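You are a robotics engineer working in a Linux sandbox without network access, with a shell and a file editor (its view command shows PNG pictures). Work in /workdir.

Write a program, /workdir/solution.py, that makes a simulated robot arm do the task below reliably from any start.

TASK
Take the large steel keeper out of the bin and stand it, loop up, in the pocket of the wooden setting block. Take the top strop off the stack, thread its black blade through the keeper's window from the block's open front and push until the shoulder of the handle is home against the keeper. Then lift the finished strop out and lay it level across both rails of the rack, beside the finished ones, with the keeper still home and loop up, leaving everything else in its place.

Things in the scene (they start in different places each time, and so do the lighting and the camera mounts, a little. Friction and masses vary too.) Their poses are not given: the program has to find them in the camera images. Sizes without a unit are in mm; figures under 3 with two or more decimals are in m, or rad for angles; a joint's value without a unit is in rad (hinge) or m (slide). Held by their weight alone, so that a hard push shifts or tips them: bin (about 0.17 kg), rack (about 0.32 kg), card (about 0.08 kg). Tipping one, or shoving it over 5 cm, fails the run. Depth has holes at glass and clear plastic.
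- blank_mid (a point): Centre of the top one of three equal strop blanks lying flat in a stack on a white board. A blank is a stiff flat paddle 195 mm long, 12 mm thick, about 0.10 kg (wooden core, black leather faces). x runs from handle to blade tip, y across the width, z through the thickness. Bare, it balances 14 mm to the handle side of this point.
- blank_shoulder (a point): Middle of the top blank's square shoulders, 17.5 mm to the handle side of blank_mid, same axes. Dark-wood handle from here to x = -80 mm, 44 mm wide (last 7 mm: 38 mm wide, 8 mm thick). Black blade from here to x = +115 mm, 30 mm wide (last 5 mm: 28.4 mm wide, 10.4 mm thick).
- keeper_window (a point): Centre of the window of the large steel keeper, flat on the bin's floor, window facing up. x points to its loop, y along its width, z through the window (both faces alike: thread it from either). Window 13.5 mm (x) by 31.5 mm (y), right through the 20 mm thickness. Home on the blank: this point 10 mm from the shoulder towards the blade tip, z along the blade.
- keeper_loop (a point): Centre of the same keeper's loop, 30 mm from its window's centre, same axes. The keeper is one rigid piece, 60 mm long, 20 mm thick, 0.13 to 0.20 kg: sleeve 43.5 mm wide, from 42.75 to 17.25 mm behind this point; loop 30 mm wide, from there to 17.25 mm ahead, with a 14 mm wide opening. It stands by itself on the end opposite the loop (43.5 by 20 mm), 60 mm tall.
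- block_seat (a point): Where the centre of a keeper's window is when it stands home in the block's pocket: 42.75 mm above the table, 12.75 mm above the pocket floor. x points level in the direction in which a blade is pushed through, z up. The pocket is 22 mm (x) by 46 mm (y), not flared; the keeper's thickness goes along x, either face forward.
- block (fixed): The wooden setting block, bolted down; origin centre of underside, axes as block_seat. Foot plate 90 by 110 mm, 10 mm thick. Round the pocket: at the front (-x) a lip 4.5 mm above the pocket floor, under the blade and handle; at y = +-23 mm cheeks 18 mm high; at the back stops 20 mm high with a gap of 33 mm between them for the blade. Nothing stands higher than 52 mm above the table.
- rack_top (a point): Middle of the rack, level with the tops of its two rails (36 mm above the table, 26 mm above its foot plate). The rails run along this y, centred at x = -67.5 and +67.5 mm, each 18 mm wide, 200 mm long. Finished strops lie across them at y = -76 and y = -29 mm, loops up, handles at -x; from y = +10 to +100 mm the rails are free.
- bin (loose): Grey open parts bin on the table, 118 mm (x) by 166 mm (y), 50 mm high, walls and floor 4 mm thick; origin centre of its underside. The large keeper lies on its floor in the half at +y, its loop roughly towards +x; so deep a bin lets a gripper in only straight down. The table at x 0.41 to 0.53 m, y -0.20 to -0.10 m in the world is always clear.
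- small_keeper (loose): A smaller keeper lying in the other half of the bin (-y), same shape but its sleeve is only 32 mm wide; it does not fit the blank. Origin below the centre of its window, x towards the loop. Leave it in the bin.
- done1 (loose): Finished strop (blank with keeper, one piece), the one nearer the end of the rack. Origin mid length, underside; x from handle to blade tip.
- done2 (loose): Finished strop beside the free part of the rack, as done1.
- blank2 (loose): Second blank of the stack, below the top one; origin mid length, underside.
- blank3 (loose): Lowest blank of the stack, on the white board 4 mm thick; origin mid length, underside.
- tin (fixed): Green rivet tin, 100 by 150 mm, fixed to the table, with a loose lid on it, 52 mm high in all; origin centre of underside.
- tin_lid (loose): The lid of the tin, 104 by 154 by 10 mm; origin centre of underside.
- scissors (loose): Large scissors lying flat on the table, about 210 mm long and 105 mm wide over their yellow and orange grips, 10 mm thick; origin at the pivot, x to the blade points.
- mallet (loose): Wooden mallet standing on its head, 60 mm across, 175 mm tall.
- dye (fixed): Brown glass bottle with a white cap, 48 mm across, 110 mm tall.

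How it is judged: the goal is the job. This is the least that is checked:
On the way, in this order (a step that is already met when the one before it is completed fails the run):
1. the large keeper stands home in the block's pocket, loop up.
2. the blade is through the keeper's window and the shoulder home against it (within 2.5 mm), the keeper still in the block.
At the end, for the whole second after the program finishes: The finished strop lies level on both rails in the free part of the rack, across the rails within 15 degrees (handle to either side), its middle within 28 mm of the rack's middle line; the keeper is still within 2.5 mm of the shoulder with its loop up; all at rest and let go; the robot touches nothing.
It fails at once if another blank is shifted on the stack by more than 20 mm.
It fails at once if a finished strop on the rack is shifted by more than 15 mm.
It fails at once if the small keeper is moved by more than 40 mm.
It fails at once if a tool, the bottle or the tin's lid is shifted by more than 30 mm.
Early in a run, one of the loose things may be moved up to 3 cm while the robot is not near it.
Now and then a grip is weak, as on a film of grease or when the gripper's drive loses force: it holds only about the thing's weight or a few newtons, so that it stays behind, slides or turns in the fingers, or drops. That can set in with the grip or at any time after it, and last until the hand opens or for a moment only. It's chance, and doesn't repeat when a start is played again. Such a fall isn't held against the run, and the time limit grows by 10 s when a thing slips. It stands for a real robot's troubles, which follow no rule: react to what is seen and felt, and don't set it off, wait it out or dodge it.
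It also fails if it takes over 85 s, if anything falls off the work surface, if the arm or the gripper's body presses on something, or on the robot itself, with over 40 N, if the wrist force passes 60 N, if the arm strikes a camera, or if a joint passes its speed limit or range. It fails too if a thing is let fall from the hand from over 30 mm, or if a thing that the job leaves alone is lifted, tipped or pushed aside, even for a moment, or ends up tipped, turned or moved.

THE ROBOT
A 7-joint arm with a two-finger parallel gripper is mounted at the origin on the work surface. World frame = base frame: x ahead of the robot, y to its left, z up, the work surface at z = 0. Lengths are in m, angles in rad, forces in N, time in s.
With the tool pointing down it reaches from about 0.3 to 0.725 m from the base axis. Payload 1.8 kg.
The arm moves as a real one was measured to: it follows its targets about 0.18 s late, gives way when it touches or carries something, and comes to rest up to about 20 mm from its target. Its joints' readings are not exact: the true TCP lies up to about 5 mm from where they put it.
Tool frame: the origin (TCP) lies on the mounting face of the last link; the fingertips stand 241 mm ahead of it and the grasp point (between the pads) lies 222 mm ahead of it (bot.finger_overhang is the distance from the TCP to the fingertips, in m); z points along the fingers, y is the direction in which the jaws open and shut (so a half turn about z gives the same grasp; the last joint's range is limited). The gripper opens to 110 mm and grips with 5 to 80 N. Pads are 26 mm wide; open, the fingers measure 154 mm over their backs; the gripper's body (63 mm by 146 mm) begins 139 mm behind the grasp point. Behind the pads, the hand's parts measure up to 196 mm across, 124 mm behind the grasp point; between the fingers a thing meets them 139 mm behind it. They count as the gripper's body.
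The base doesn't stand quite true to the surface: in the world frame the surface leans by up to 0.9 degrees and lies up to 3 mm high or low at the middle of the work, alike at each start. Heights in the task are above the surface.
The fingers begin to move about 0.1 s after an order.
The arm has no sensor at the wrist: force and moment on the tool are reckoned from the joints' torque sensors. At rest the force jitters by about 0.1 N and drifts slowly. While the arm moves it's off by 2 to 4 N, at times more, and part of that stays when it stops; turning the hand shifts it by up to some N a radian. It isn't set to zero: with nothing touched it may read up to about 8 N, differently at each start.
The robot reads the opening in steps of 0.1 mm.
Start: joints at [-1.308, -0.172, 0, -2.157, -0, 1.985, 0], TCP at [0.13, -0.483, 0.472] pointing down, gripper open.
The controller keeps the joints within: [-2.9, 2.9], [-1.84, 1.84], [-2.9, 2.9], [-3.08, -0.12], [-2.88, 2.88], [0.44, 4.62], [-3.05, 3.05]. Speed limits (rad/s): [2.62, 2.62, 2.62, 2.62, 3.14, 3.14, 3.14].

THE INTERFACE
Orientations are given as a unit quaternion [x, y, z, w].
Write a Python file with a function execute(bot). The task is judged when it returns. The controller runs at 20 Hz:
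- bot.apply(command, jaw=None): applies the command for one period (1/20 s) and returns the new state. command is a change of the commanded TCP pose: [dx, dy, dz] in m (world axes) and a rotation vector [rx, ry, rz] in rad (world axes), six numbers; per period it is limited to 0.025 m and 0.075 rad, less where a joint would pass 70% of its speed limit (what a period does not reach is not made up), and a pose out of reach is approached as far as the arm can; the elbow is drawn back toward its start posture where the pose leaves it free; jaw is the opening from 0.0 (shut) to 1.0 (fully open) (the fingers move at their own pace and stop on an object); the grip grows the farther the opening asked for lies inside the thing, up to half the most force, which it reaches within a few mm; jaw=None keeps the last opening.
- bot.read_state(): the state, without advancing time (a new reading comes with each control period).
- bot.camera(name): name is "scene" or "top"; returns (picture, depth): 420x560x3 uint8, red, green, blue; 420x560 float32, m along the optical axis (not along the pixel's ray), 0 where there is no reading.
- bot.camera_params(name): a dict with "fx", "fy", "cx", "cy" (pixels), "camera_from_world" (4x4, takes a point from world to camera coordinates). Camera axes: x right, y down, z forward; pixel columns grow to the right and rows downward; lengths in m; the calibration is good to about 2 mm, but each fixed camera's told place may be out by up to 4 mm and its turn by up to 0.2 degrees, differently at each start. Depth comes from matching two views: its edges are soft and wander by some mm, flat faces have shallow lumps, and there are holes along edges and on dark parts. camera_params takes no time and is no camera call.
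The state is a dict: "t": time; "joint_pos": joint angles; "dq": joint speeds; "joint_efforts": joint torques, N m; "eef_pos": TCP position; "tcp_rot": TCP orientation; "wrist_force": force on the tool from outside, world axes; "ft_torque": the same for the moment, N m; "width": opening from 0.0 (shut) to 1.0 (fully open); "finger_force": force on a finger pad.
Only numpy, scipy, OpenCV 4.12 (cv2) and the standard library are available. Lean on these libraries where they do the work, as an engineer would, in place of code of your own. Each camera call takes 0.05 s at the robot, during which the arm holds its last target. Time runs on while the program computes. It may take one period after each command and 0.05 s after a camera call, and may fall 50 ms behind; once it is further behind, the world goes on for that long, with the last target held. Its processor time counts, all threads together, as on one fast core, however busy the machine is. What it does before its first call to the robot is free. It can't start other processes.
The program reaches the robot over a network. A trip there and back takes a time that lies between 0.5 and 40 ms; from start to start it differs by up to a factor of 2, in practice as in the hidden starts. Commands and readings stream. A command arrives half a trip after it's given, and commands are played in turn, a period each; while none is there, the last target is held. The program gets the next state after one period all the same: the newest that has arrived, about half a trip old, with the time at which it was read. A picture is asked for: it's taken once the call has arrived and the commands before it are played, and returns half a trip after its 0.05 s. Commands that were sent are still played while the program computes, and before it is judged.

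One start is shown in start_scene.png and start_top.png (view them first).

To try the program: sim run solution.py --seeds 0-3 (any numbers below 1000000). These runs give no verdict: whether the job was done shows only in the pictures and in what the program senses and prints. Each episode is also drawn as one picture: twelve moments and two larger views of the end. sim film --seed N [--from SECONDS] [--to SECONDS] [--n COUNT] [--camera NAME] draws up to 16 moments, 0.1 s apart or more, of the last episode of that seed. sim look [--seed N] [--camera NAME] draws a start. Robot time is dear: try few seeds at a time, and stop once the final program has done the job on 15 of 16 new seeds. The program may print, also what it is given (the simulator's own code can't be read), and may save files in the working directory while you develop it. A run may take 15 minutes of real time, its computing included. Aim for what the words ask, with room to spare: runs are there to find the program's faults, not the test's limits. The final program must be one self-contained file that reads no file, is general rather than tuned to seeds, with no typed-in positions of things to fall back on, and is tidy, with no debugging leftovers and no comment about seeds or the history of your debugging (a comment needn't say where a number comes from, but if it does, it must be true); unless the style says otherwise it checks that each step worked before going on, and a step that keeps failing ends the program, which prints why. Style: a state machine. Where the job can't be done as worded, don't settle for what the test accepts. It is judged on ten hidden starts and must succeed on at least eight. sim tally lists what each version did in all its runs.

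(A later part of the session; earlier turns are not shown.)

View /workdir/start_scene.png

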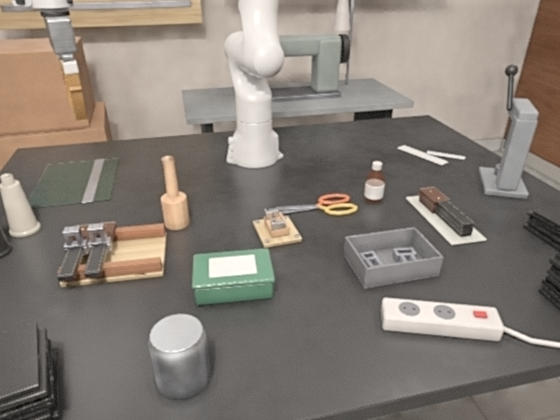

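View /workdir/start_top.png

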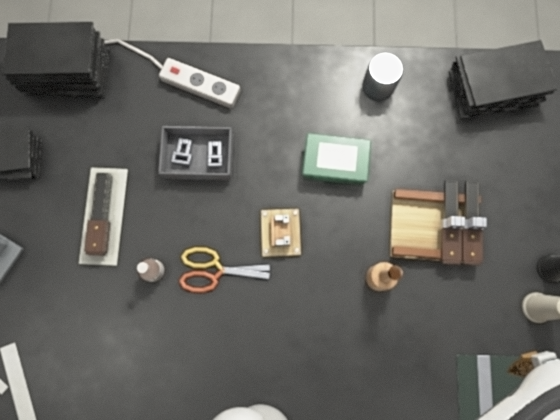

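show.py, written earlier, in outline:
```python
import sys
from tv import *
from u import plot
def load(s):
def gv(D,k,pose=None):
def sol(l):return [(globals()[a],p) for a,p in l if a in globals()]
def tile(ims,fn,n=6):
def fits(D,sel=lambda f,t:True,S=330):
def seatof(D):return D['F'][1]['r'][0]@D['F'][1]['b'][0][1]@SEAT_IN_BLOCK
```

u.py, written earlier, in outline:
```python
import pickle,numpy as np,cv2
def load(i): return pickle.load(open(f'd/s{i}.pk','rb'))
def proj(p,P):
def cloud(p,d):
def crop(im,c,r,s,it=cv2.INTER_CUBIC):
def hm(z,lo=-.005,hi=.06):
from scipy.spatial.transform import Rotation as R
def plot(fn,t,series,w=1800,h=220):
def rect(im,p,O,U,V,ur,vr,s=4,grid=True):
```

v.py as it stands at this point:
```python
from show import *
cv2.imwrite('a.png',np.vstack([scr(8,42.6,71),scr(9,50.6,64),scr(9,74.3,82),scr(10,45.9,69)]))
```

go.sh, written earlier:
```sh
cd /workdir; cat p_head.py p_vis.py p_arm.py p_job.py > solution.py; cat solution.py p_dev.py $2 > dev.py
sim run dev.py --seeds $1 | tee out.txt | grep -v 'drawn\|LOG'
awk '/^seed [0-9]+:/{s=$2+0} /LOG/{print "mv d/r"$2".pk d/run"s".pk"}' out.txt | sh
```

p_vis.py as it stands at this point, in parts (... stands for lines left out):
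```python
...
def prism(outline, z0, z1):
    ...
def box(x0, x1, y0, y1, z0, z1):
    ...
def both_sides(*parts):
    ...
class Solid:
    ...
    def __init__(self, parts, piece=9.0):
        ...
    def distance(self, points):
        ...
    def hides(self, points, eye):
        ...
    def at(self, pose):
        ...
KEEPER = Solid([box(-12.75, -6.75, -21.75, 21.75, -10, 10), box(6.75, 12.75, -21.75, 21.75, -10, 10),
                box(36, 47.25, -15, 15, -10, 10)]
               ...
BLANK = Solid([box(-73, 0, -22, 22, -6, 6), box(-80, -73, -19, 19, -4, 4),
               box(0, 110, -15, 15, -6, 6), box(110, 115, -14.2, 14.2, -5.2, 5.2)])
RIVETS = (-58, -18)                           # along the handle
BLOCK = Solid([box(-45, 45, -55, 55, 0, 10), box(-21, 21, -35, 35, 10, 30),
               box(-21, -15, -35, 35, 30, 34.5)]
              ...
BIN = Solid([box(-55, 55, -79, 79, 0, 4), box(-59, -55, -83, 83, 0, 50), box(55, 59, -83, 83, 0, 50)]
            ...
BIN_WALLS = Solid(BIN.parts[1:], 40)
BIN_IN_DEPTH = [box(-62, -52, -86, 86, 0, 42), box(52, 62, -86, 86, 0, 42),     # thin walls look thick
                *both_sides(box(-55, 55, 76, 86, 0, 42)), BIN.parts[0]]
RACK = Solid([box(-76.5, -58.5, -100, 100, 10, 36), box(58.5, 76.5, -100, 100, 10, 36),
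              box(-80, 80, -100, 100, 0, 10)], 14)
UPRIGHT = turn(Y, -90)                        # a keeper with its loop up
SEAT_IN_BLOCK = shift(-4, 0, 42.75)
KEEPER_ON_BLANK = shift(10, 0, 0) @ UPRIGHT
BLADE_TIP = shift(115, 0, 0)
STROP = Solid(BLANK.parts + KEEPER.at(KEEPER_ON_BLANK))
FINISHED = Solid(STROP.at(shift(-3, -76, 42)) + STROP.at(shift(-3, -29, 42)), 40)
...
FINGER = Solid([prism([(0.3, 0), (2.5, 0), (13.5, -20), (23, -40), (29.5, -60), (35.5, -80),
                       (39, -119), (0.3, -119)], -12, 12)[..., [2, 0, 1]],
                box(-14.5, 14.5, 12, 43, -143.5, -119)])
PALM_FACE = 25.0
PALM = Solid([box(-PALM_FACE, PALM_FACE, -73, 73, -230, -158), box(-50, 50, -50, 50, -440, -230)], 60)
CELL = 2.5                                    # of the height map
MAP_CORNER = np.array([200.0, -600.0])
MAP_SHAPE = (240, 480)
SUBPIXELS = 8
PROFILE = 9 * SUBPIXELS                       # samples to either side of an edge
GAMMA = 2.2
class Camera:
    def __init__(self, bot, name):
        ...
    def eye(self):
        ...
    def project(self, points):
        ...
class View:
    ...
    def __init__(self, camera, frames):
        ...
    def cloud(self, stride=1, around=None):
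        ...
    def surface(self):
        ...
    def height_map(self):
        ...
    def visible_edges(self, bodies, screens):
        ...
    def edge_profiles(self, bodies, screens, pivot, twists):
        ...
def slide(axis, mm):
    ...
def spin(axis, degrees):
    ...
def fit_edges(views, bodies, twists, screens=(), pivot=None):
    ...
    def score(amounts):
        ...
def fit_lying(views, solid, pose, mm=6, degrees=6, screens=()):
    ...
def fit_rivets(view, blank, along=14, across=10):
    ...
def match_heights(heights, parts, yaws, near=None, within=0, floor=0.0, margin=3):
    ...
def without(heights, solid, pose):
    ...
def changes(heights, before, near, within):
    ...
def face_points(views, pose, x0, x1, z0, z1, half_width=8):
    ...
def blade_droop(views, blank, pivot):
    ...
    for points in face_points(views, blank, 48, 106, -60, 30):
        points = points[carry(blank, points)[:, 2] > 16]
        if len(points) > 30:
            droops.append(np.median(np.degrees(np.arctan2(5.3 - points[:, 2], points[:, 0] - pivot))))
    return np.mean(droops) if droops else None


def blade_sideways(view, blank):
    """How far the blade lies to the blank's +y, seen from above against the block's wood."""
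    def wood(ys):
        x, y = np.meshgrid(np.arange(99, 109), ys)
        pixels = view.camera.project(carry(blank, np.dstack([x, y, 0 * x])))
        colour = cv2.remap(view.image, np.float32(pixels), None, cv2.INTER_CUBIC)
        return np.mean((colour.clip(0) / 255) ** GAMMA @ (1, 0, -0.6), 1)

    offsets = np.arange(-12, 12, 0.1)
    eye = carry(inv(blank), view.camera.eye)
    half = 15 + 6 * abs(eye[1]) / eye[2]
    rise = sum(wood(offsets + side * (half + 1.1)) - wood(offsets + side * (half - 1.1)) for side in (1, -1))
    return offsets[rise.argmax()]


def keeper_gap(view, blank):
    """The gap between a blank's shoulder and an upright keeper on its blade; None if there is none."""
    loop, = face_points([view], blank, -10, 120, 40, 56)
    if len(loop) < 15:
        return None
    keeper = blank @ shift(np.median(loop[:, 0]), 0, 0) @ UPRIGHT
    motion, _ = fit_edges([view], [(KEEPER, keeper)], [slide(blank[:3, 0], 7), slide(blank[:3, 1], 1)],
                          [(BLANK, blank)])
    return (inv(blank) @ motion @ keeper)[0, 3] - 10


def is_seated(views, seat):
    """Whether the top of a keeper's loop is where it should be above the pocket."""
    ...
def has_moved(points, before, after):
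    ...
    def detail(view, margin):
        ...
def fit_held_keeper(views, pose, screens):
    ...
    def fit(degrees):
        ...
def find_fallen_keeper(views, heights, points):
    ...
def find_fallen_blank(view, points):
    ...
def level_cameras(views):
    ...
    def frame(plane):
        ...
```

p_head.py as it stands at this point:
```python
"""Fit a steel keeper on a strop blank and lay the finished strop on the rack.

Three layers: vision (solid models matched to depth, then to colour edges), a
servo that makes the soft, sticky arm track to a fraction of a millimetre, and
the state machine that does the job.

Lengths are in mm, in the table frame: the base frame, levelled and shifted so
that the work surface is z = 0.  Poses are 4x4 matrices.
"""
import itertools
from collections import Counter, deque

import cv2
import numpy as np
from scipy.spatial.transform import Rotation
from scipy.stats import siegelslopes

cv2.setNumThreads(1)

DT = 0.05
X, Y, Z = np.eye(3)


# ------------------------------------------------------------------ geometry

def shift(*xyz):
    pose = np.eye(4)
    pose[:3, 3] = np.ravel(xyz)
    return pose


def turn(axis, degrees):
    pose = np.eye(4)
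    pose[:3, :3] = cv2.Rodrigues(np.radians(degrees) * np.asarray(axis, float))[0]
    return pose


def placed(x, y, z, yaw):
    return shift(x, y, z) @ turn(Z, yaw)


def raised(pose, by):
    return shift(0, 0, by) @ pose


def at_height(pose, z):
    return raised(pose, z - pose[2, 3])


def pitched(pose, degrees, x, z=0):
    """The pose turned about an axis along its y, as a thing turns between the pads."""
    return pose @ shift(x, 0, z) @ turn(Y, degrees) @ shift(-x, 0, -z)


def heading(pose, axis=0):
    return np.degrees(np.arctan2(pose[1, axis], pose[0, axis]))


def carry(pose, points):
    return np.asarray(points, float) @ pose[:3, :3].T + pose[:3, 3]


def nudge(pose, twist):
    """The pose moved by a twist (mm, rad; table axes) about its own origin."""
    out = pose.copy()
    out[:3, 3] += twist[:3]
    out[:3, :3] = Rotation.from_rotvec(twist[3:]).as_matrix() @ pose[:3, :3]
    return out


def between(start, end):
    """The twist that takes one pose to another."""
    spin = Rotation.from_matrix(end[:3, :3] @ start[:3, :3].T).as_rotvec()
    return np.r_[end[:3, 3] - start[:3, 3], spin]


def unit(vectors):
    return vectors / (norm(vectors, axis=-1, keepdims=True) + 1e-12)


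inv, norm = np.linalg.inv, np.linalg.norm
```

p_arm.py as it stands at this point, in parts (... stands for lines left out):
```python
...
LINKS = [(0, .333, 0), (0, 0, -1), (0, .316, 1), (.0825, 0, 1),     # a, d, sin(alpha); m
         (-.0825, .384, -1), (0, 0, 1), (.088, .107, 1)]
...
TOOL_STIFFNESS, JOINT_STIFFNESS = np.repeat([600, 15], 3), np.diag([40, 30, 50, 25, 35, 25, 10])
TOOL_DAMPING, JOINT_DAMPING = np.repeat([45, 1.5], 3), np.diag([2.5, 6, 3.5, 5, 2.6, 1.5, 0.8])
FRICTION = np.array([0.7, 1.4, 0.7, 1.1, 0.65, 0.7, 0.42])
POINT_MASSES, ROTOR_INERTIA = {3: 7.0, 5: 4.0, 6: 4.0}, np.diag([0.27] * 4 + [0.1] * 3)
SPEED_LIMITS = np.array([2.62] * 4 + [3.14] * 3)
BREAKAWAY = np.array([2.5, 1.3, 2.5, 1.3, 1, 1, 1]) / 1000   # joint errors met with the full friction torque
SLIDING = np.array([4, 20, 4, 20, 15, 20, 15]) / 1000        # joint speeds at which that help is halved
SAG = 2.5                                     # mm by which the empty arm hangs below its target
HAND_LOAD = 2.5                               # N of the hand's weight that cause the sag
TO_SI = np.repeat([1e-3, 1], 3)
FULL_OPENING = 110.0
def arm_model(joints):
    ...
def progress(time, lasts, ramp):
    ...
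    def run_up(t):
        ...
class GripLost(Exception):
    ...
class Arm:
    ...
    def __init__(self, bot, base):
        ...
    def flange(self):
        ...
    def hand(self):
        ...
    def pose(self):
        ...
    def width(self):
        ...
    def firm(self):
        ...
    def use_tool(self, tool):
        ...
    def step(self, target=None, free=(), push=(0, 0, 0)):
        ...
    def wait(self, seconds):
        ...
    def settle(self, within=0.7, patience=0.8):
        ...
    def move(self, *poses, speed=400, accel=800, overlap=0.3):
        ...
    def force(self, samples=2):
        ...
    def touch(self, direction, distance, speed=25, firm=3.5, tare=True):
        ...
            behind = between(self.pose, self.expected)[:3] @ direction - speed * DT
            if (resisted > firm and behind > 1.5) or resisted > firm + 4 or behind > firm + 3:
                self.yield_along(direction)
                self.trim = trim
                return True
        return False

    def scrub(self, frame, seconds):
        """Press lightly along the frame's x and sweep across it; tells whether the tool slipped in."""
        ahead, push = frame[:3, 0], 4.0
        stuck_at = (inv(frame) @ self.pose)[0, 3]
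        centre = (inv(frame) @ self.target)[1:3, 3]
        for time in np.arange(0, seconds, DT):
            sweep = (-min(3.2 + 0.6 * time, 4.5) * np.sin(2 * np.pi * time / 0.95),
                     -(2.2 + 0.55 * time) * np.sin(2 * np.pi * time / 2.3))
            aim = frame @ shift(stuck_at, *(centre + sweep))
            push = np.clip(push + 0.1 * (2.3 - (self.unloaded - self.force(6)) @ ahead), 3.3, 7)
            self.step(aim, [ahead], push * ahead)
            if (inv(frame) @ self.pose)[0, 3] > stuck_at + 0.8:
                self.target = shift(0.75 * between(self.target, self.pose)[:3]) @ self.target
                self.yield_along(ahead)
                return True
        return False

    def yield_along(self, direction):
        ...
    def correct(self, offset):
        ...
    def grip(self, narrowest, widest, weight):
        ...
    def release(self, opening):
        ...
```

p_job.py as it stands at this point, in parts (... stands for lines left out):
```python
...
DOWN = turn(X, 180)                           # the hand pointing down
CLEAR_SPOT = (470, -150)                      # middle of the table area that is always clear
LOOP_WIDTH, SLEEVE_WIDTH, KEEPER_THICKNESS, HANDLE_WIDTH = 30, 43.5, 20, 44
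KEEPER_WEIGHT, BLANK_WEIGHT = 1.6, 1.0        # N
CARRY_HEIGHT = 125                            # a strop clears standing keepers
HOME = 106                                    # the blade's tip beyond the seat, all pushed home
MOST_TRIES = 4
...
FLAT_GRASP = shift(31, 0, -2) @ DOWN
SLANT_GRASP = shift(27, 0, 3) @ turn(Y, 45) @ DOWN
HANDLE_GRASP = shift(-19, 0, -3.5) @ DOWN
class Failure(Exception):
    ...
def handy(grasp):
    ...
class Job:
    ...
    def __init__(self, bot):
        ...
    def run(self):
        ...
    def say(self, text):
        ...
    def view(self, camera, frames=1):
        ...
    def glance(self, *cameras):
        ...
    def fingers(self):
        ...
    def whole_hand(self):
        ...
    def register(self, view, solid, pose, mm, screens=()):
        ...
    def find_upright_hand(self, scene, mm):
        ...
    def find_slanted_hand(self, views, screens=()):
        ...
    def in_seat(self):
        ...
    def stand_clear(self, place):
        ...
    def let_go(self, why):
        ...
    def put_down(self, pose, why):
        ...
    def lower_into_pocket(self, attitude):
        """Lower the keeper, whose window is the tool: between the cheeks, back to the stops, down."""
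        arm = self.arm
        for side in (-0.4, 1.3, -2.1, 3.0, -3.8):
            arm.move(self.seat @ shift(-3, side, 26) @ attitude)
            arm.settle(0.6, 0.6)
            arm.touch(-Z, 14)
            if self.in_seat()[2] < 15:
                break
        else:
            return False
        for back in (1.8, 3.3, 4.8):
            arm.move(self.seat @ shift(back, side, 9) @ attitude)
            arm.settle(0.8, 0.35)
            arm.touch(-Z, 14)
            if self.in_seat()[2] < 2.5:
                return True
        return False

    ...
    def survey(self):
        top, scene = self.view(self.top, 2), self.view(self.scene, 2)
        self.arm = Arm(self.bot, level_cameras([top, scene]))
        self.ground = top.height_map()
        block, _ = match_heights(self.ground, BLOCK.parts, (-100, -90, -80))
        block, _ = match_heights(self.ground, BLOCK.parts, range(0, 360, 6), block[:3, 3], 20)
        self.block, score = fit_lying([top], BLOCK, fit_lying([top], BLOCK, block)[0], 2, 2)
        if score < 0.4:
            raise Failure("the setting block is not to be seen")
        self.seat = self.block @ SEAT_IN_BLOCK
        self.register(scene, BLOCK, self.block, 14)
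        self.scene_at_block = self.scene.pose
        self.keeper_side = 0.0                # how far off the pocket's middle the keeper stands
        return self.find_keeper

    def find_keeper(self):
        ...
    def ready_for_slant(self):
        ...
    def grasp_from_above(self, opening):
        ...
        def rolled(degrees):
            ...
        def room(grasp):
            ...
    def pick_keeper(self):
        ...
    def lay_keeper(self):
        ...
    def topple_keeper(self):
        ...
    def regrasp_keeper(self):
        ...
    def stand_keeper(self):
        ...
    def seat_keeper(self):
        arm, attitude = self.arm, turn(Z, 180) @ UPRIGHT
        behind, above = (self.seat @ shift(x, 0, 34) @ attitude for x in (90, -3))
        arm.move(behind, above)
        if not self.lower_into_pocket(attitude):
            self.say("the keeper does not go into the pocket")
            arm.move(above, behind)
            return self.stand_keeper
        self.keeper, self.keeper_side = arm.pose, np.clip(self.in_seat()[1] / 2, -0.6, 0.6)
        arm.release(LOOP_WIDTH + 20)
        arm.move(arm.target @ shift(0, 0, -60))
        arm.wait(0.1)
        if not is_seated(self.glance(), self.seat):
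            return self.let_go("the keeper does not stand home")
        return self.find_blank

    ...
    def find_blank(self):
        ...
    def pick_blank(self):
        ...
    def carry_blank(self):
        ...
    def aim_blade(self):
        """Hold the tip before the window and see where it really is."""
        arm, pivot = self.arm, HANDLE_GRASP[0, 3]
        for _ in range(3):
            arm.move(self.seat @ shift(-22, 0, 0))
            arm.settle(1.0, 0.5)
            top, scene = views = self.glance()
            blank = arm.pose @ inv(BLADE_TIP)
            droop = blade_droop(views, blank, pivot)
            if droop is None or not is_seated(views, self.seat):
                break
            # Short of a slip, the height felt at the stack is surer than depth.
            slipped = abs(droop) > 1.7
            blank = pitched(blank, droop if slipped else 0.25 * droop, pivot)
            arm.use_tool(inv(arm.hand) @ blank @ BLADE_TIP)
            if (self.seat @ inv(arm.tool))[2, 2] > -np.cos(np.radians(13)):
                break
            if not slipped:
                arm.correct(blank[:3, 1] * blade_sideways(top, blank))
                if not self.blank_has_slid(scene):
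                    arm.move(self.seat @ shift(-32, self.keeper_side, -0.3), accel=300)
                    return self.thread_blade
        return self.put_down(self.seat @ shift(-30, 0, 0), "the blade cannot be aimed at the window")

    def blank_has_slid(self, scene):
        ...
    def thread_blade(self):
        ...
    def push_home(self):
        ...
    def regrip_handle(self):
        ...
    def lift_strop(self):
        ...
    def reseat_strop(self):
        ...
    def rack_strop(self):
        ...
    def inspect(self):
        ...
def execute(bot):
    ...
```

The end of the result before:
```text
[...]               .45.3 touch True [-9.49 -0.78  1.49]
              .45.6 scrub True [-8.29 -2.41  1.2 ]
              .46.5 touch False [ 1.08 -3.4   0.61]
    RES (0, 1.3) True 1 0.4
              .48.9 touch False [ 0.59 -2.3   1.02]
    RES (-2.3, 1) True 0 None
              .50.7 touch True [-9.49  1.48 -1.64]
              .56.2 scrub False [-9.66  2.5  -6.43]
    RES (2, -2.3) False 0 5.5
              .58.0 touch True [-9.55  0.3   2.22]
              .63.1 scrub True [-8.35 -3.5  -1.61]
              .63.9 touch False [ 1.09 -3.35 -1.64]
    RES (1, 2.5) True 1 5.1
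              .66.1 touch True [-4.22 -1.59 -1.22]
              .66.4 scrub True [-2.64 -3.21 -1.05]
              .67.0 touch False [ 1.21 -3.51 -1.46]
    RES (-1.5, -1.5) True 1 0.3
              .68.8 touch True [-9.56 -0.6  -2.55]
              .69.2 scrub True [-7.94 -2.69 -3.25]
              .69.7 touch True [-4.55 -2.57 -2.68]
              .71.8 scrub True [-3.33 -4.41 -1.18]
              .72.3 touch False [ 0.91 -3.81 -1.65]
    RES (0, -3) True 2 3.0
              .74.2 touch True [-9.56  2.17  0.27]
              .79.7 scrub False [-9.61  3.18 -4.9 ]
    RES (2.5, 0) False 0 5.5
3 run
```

```bash
cd /workdir; grep -A1 'blade_droop\|stand_keeper' out.txt; cat > v.py <<'E'
from show import *
from u import addgrid
rows=[]
for s in(8,9,10,11,12,13):
    D=load(s);f=[f for f in D['F'] if f['b'][0][0]=='BLANK'][-1];k=f['v'][0][0];top=gv(D,k-1);p=f['b'][0][1];S=seatof(D)
    G=lambda im,u,v,sc:addgrid(im.clip(0,255).astype(np.uint8)[...,::-1].copy(),(u,),(v,),sc)
    print(s,ps(S),(inv(S)@p@BLADE_TIP)[:3,3],[(inv(S)@l['pose'])[1,3].round(1) for l in D['L'] if top.t-.3<l['t']<top.t+.3])
    rows.append(np.hstack([G(rectv(top,p,(69,135),(-33,33)),69,-33,5),G(rectv(gv(D,0,top.camera.pose),S@shift(0,0,6),(-41.25,41.25),(-41.25,41.25),4),-41.25,-41.25,4),G(rectv(top,S@shift(0,0,47),(-33,33),(-33,33)),-33,-33,5)]+fits(D,lambda f,t:t<.2)[1:2]+fits(D,lambda f,t:17<t<19)[:4:2]))
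cv2.imwrite('b.png',np.vstack(rows))
E
python3 v.py
```

View /workdir/b.png

```text
     15.2 s  stand_keeper
              .18.1 correct [ 0.4  -4.93  0.31]
--
              .42.6 blade_droop -0.7808412046905985
              .42.6 correct [ 1.19 -0.17 -0.  ]
--
     15.3 s  stand_keeper
              .18.2 correct [-0.1  -3.25 -1.8 ]
--
              .37.1 blade_droop 0.5318501212267986
              .37.1 correct [ 7.76 -0.78  0.01]
--
     15.7 s  stand_keeper
              .18.6 correct [ 0.24 -3.49  1.02]
--
              .37.9 blade_droop -0.34932730111984245
              .37.9 correct [-2.89  0.2  -0.  ]
8 [464.11  15.79  42.75 -84.96] [-21.84   0.11  -0.1 ] [np.float64(-1.2), np.float64(-1.1), np.float64(-1.0), np.float64(-0.9), np.float64(-0.8), np.float64(0.2), np.float64(0.3), np.float64(0.3), np.float64(0.3)]
9 [490.13 -15.72  42.75 -85.37] [-22.04  -2.72  -0.67] [np.float64(-1.1), np.float64(-1.0), np.float64(-0.9), np.float64(-0.8), np.float64(-0.7), np.float64(-2.7), np.float64(-2.7), np.float64(-2.7), np.float64(-2.7)]
10 [490.18 -25.26  42.75 -96.27] [-21.81   2.3    0.51] [np.float64(-1.1), np.float64(-1.1), np.float64(-0.9), np.float64(-0.5), np.float64(-0.2), np.float64(2.2), np.float64(2.2), np.float64(2.1), np.float64(2.0)]
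11 [449.99  -8.09  42.75 -98.13] [-21.8    0.37   0.16] [np.float64(-1.3), np.float64(-1.1), np.float64(-1.0), np.float64(-1.0), np.float64(-1.1), np.float64(0.5), np.float64(0.6), np.float64(0.6), np.float64(0.6)]
12 [462.23  15.5   42.75 -95.74] [-21.53   7.62  -0.04] [np.float64(-0.4), np.float64(-0.4), np.float64(-0.3), np.float64(-0.2), np.float64(-0.1), np.float64(7.6), np.float64(7.6), np.float64(7.5), np.float64(7.4)]
13 [486.91  13.39  42.75 -94.  ] [-21.48  -2.77   0.38] [np.float64(-0.0), np.float64(-0.1), np.float64(-0.1), np.float64(-0.2), np.float64(-0.2), np.float64(-2.7), np.float64(-2.6), np.float64(-2.6), np.float64(-2.6)]
```

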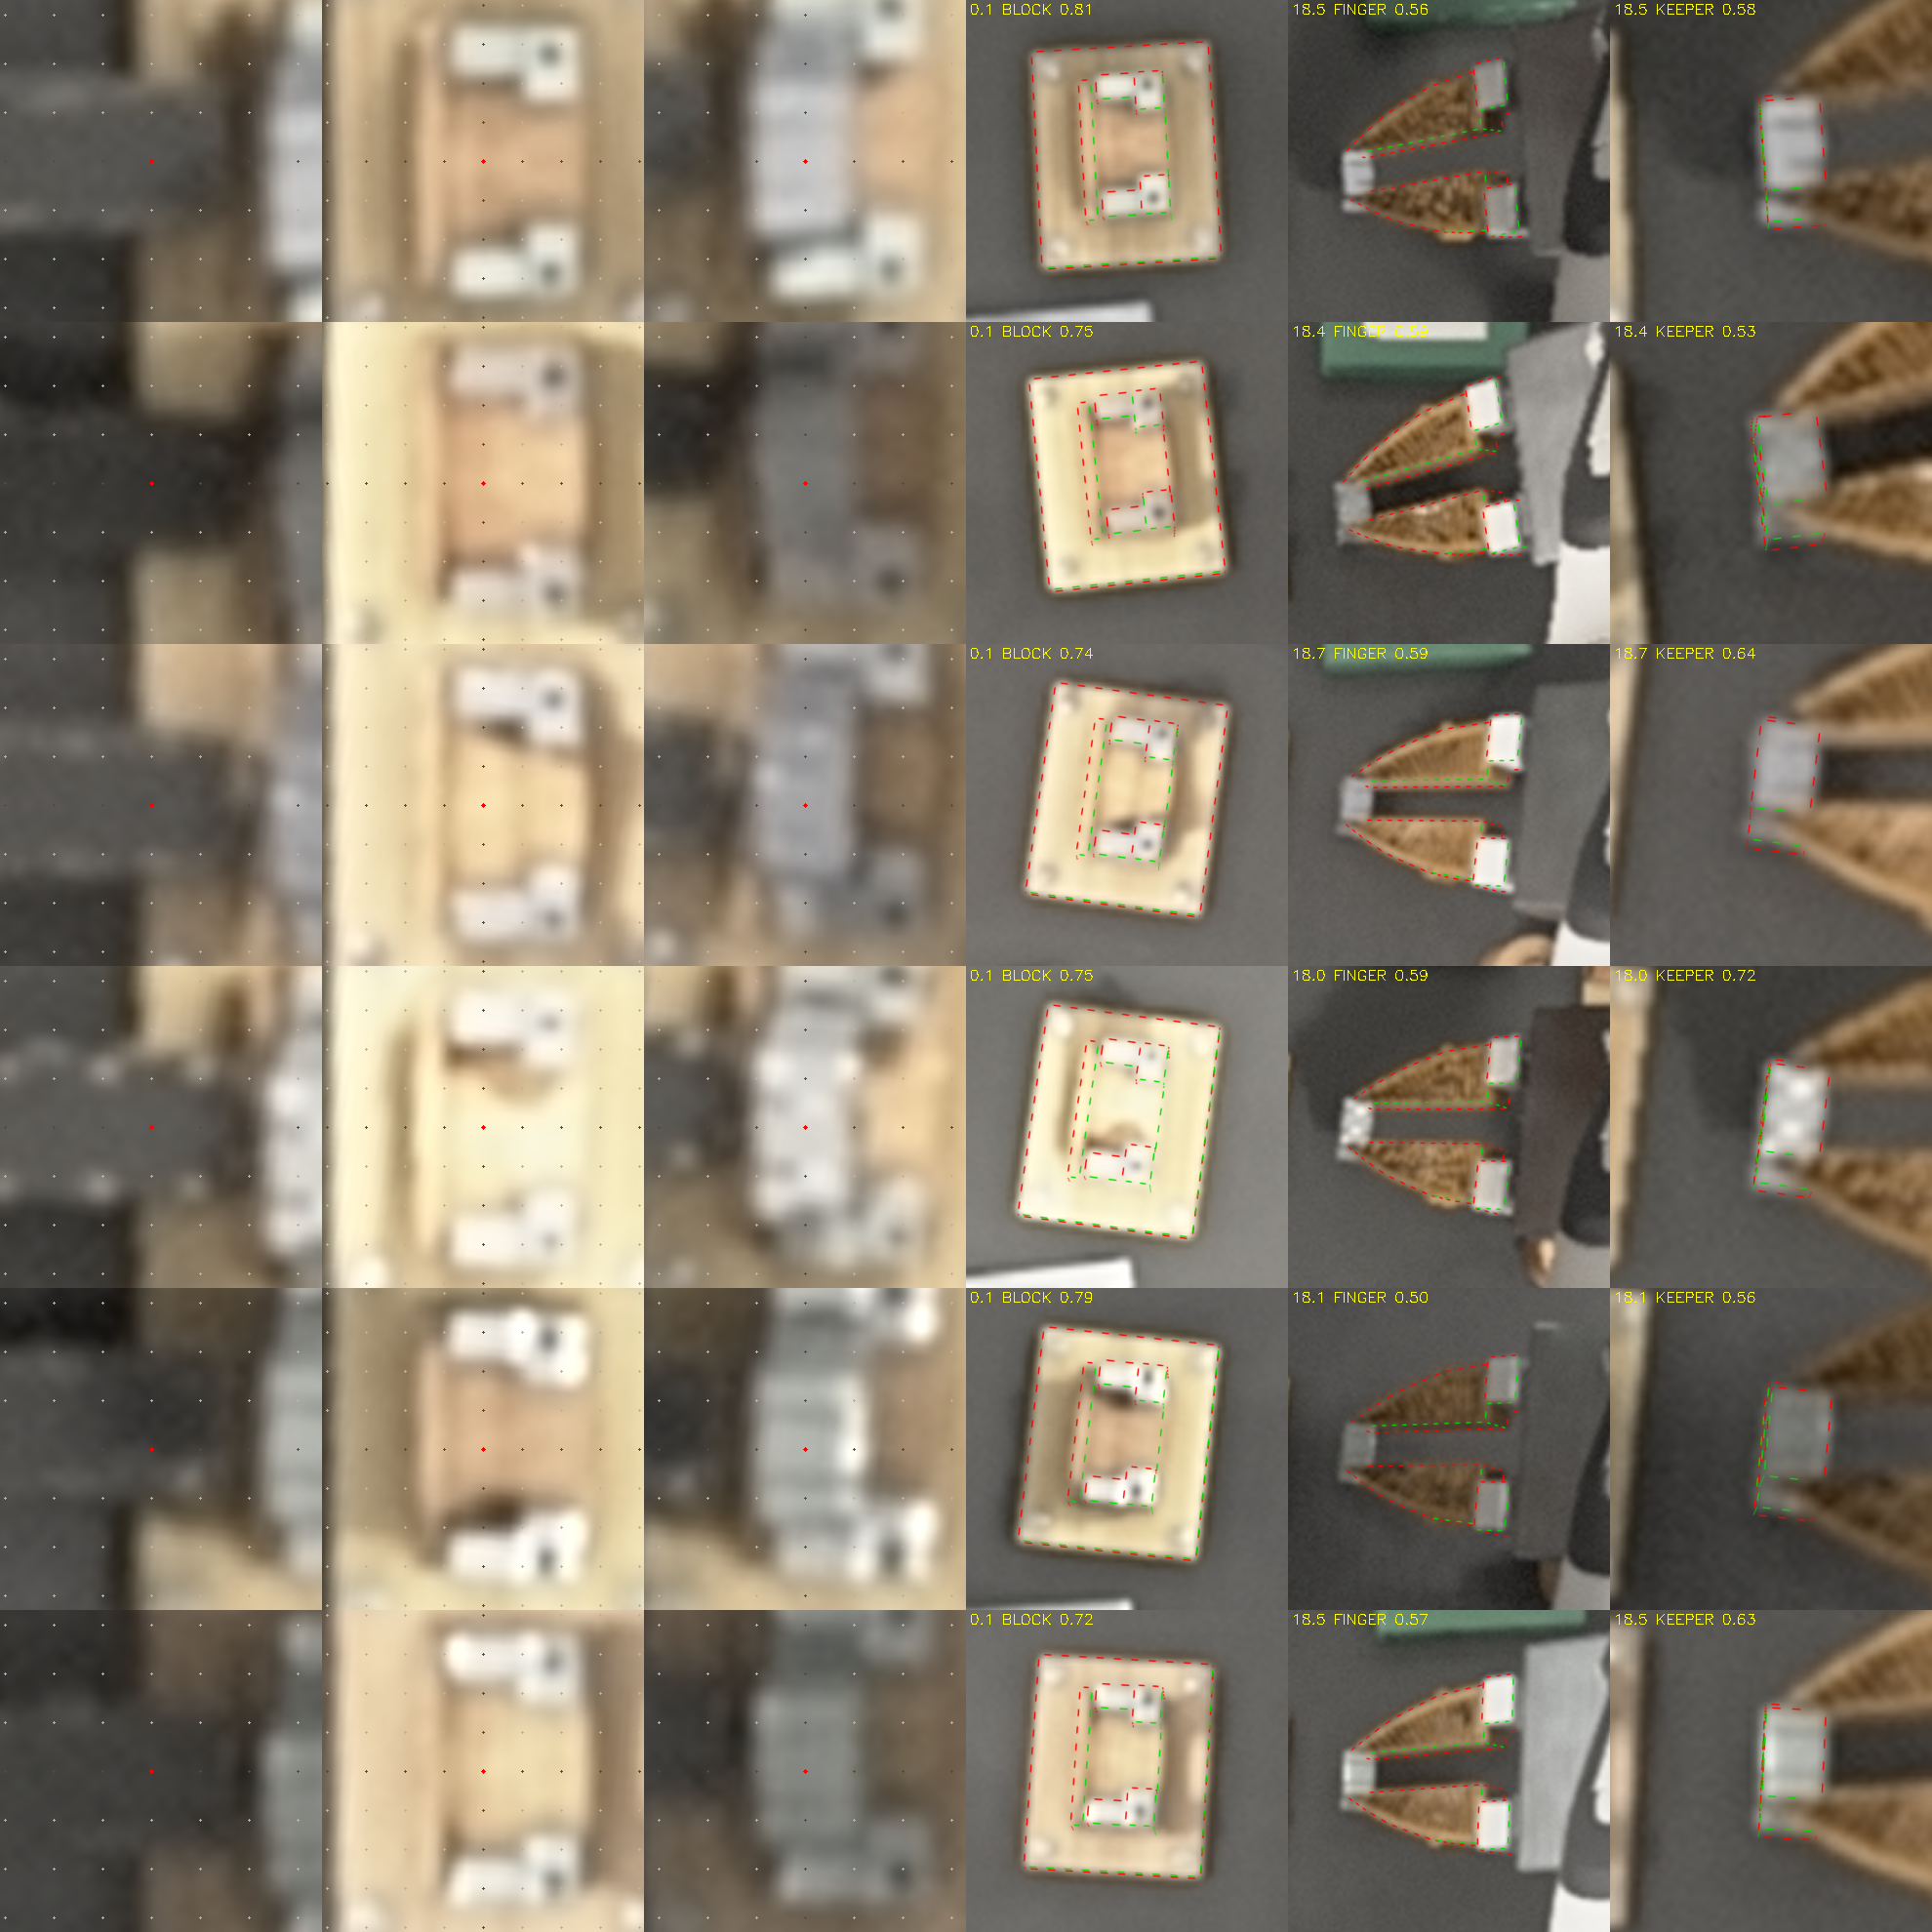

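```bash
cd /workdir; mkdir -p keep; cp d/run*.pk keep/; cat > v.py <<'E'
from show import *
from scipy.ndimage import gaussian_filter1d as gf
tr={4:-.7,5:0,6:1,7:.7,8:0,9:-.3,10:-.5,11:-.3,12:-4.1,13:3.4};E=[];S=[]
for s in tr:
    D=load(s);f=[f for f in D['F'] if f['b'][0][0]=='BLANK' and len(f['s'])==5][0];k=f['v'][0][0];top=gv(D,k-1);p=f['b'][0][1];bg=gv(D,0,top.camera.pose)
    im=rectv(top,p,(99,110),(-32,32),10).clip(1).mean(1);y=np.arange(-32,32,.1);o=np.arange(-110,110);h=158;c=320
    def st(w,d):return w[c+o+h+d]-w[c+o+h-d],w[c+o-h-d]-w[c+o-h+d]
    ch=np.log(im[:,0]/im[:,2]);r=[]
    for d in(11,25):a,b=st(ch,d);r.append(o[(a+b).argmax()]/10)
    a,b=st(im[:,0]-im[:,2],15);r.append(o[(a.clip(0)*b.clip(0)).argmax()]/10)
    a,b=st(np.log(im[:,0]-.7*im[:,2]),15);r.append(o[(a+b).argmax()]/10)
    a,b=st(np.log(im[:,0]-.85*im[:,2]),15);r.append(o[(a+b).argmax()]/10)
    FR=Solid([box(45,110,-15,15,-6,6)]);q=p@shift(0,r[1],0);m,sc=fit_edges([top],[(FR,q)],[slide(p[:3,1],1)]);r.append((inv(p)@m@q)[1,3])
    m,sc=fit_edges([top],[(FR,p)],[slide(p[:3,1],8)]);r.append((inv(p)@m@p)[1,3])
    print(s,tr[s],np.array(r));E.append(np.array(r)-tr[s]);S.append((str(s),np.c_[ch,np.log(im[:,1]/60)/2]))
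print(np.mean(E,0),np.std(E,0));plot('a.png',y,S,1300,120)
E
python3 v.py
```

View /workdir/a.png

```text
4 -0.7 [-5.4  -5.5  -3.4   1.1   1.3  -3.74 -2.43]
5 0 [ 4.4   5.5  -3.4   1.1   1.2   5.3  -0.49]
6 1 [-4.4  -4.1  -0.9  -1.7  -1.8  -2.44 -1.9 ]
7 0.7 [ 3.8   2.6  -0.2  -2.8  -2.8   1.86  1.87]
8 0 [-3.2 -2.9 -0.7  0.6  0.5 -2.1 -1.9]
9 -0.3 [ 5.1   5.9  -1.1  -0.8  -1.    4.24  0.4 ]
10 -0.5 [-2.7  -2.7  -0.8   1.4   1.4  -1.94 -1.94]
11 -0.3 [-3.   -2.3   0.9   1.3   1.3  -1.55 -1.93]
12 -4.1 [-7.   -6.9  -5.9  -2.1  -3.1  -5.52 -5.16]
13 3.4 [-2.4  -1.1  -0.3  -0.5  -0.5   0.66  1.34]
[-1.4  -1.07 -1.5  -0.16 -0.27 -0.44 -1.13] [3.93 3.94 1.43 2.23 2.19 2.95 1.2 ]
```

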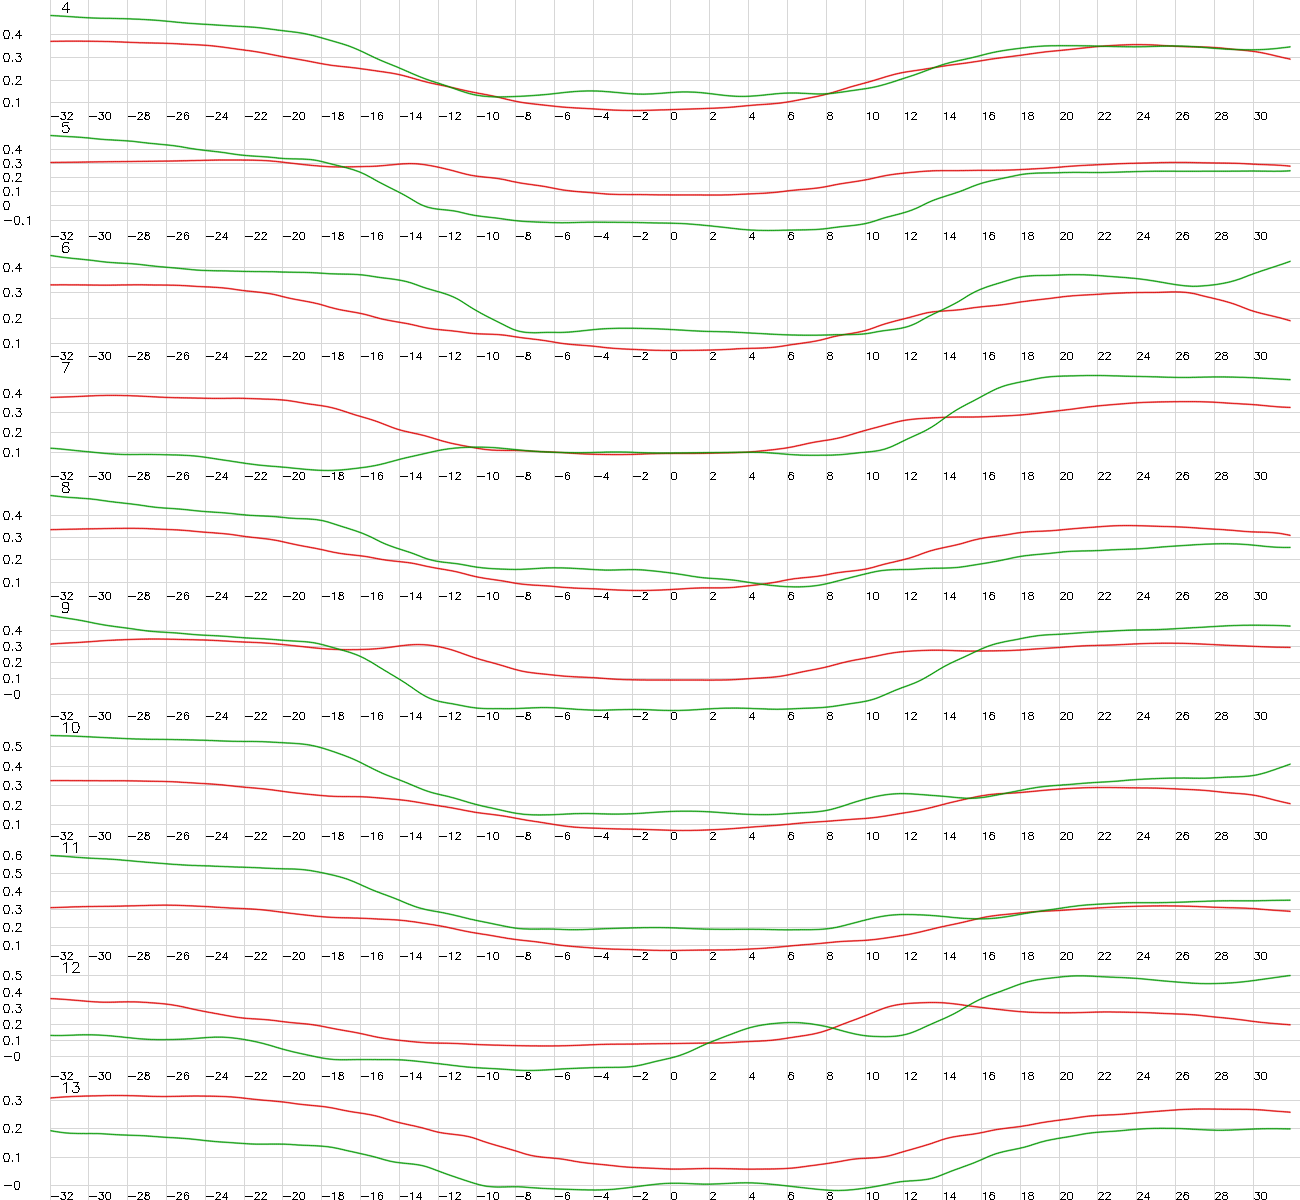

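```bash
cd /workdir; cat > v.py <<'E'
from show import *
from scipy.ndimage import gaussian_filter1d as gf
tr={2:-.5,3:-.3,4:-.7,5:0,6:1,7:.7,8:0,9:-.3,10:-.5,11:-.3,12:-4.1,13:3.4};E=[];S=[]
for s in tr:
    D=load(s);f=[f for f in D['F'] if f['b'][0][0]=='BLANK' and len(f['s'])==5][0];k=f['v'][-1][0];top=gv(D,k-1);p=f['b'][0][1]
    if s<4:p=f['r'][0]@p
    im=rectv(top,p,(99,109),(-32,32),10).clip(1).mean(1);y=np.arange(-32,32,.1);r=[]
    for sg in(1,25,45):
        ch=(im[:,0]-im[:,2])/gf(im.mean(1),sg);lo=ch.min();hi=np.percentile(ch,80);w=((hi-ch)/(hi-lo)-.25).clip(0,.5)*(abs(y)<27);r.append(w@y/w.sum())
    c=int(320+r[1]*10);ch=im[:,0]-im[:,2];lo=ch[c-50:c+50].mean();e=[]
    for sd in(1,-1):
        a=ch[c::sd][:230];e.append(((a[-20:].mean()-a)/(a[-20:].mean()-lo)).clip(0,1).sum()/10)
    r.append(r[1]+(e[0]-e[1])/2)
    for FR,h in((Solid([box(45,110,-15,15,-6,6)]),0),(Solid([box(45,110,-15.3,15.3,-.5,.5)],22),3)):
        q=p@shift(0,r[1],h);m,sc=fit_edges([top],[(FR,q)],[slide(p[:3,1],1.5)]);r.append((inv(p)@m@q)[1,3])
    P,=face_points([top],p,50,100,-8,14,30);r.append(P[:,1].mean())
    print(s,tr[s],np.array(r));E.append(np.array(r)-tr[s])
print(np.mean(E,0),np.std(E,0))
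E
python3 v.py
```

```text
2 -0.5 [ 0.07 -0.02 -0.13 -0.2  -0.26 -0.04 -1.43]
3 -0.3 [-1.89 -1.67 -1.44 -0.68  0.06 -0.04 -3.22]
4 -0.7 [-1.22 -1.21 -1.22 -1.36 -2.26 -1.98 -4.72]
5 0 [ 0.56  0.62  0.48  0.01 -0.9  -0.15 -3.39]
6 1 [-1.19 -0.89 -0.6  -0.36 -1.65 -2.09 -2.49]
7 0.7 [-1.46 -1.24 -1.01 -0.43  1.02  0.97  0.16]
8 0 [-1.51 -1.51 -1.49 -1.31 -2.18 -1.95 -4.86]
9 -0.3 [-0.1   0.07  0.1  -0.13  0.52 -0.67 -2.65]
10 -0.5 [ 0.81  0.55  0.31 -0.24 -1.4  -1.49 -1.36]
11 -0.3 [ 1.21  0.94  0.71  0.36 -1.63 -1.33 -2.68]
12 -4.1 [-4.91 -4.98 -4.95 -4.85 -5.17 -5.28 -6.19]
13 3.4 [ 2.2   2.19  2.15  1.85  1.67  1.95 -1.16]
[-0.49 -0.46 -0.46 -0.48 -0.88 -0.87 -2.7 ] [1.24 1.11 0.97 0.72 1.06 0.99 1.38]
```

```bash
cd /workdir; python3 - <<'E'
s=open('p_vis.py').read()
a=s.index("def blade_sideways");b=s.index("def keeper_gap")
s=s[:a]+'''def blade_sideways(view, blank):
    """How far the blade lies to the blank's +y, seen from above against the block's wood.

    It goes by the gap that the blade makes in the wood's tint, since shadows spoil the brightness edges.
    """
    x, y = np.meshgrid(np.arange(99, 109), np.arange(-44, 44, 0.1))
    pixels = view.camera.project(carry(blank, np.dstack([x, y, 0 * x])))
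    colour, y = cv2.remap(view.image, np.float32(pixels), None, cv2.INTER_CUBIC).mean(1).clip(1), y[:, 0]
    tint = colour[:, 0] - colour[:, 2]
    share = tint / gaussian_filter1d(colour.mean(1), 25)
    middle = 0.0
    for _ in range(3):
        near = abs(y - middle) < 28
        blade = np.interp(share[near], (share[near].min(), np.percentile(share[near], 85)), (1, 0))
        middle = np.clip(np.average(y[near], weights=(blade - 0.25).clip(1e-6, 0.5)), -15, 15)
    leather, reach = tint[abs(y - middle) < 5].mean(), []
    for out in (y - middle, middle - y):
        wood = max(tint[abs(out - 22) < 1].mean(), leather + 1)
        reach.append(23 * np.interp(tint[(out > 0) & (out < 23)], (leather, wood), (1, 0)).mean())
    return middle + (reach[0] - reach[1]) / 2


'''+s[b:]
open('p_vis.py','w').write(s)
s=open('p_head.py').read().replace("from scipy.spatial","from scipy.ndimage import gaussian_filter1d\nfrom scipy.spatial");open('p_head.py','w').write(s)
s=open('p_arm.py').read()
s=s.replace("def scrub(self, frame, seconds):","def scrub(self, frame, seconds, z_share=1.0):").replace("-(2.2 + 0.55 * time)","-z_share * (2.2 + 0.55 * time)")
open('p_arm.py','w').write(s)
s=open('p_job.py').read()
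s=s.replace("        self.keeper_side = 0.0                # how far off the pocket's middle the keeper stands\n","").replace("self.keeper, self.keeper_side = arm.pose, np.clip(self.in_seat()[1] / 2, -0.6, 0.6)","self.keeper = arm.pose").replace("self.keeper_side, -0.3","-0.5, -0.4")
a=s.index("        for side in (-0.4");b=s.index("        for back in")
s=s[:a]+'''        arm.move(self.seat @ shift(-3, -0.2, 26) @ attitude)
        arm.settle(0.6, 0.5)
        for _ in range(3):
            if not arm.touch(-Z, self.in_seat()[2] - 12) or self.in_seat()[2] < 15:
                break
            if not arm.scrub(self.seat @ turn(Y, 90), 3.5, 0.3):
                return False
        side = (inv(self.seat) @ arm.target)[1, 3]
'''+s[b:]
open('p_job.py','w').write(s)
E
sh go.sh 11-18 > o.txt; grep -v '  \.\|printed' o.txt | grep -v ' s  [a-z_]*$'; grep 'seed\|scrub' o.txt
```

```text
seed 11: stopped at 22.32 s: the force at the wrist passed 60 N (22.32 s, 0.33 s of it while the program computed)
  peaks (forces smoothed over 0.04 s; joint_speed as a share of its limit): {'wrist_N': 69.94, 'joint_speed': 0.56}
seed 12: ran (52.49 s, 0.77 s of it while the program computed)
  peaks (forces smoothed over 0.04 s; joint_speed as a share of its limit): {'wrist_N': 8.61, 'joint_speed': 0.53}
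     51.1 s  done: strop at (3, 50) mm on the rack, -0.3 degrees askew, keeper -0.1 mm from the shoulder
seed 13: ran (52.73 s, 0.78 s of it while the program computed)
  peaks (forces smoothed over 0.04 s; joint_speed as a share of its limit): {'wrist_N': 7.38, 'joint_speed': 0.52}
     51.3 s  done: strop at (4, 50) mm on the rack, -0.2 degrees askew, keeper -0.2 mm from the shoulder
seed 14: ran (53.05 s, 0.74 s of it while the program computed)
  peaks (forces smoothed over 0.04 s; joint_speed as a share of its limit): {'wrist_N': 7.62, 'joint_speed': 0.55}
     51.7 s  done: strop at (10, 54) mm on the rack, 1.5 degrees askew, keeper -0.3 mm from the shoulder
seed 15: ran (54.62 s, 0.96 s of it while the program computed)
  peaks (forces smoothed over 0.04 s; joint_speed as a share of its limit): {'wrist_N': 8.88, 'joint_speed': 0.54}
     53.2 s  done: strop at (14, 48) mm on the rack, -1.3 degrees askew, keeper 0.2 mm from the shoulder
seed 16: ran (52.83 s, 0.72 s of it while the program computed)
  peaks (forces smoothed over 0.04 s; joint_speed as a share of its limit): {'wrist_N': 7.67, 'joint_speed': 0.52}
     51.5 s  done: strop at (2, 46) mm on the rack, 0.2 degrees askew, keeper 1.0 mm from the shoulder
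seed 17: ran (56.7 s, 0.88 s of it while the program computed)
  peaks (forces smoothed over 0.04 s; joint_speed as a share of its limit): {'wrist_N': 8.67, 'joint_speed': 0.54}
     55.3 s  done: strop at (8, 55) mm on the rack, -0.8 degrees askew, keeper 0.0 mm from the shoulder
seed 18: ran (54.43 s, 0.82 s of it while the program computed)
  peaks (forces smoothed over 0.04 s; joint_speed as a share of its limit): {'wrist_N': 8.31, 'joint_speed': 0.6}
     53.1 s  done: strop at (8, 55) mm on the rack, -0.1 degrees askew, keeper -0.6 mm from the shoulder
8 run
seed 11: stopped at 22.32 s: the force at the wrist passed 60 N (22.32 s, 0.33 s of it while the program computed)
              .20.9 scrub True [-3.37  4.43 17.31]
seed 12: ran (52.49 s, 0.77 s of it while the program computed)
seed 13: ran (52.73 s, 0.78 s of it while the program computed)
seed 14: ran (53.05 s, 0.74 s of it while the program computed)
seed 15: ran (54.62 s, 0.96 s of it while the program computed)
              .41.6 scrub True [-5.52  0.41  0.93]
seed 16: ran (52.83 s, 0.72 s of it while the program computed)
seed 17: ran (56.7 s, 0.88 s of it while the program computed)
              .45.0 scrub True [19.34  0.97 -3.57]
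seed 18: ran (54.43 s, 0.82 s of it while the program computed)
              .41.3 scrub True [-0.62  0.19  0.44]
mv: cannot stat 'd/r70684.pk': No such file or directory
```

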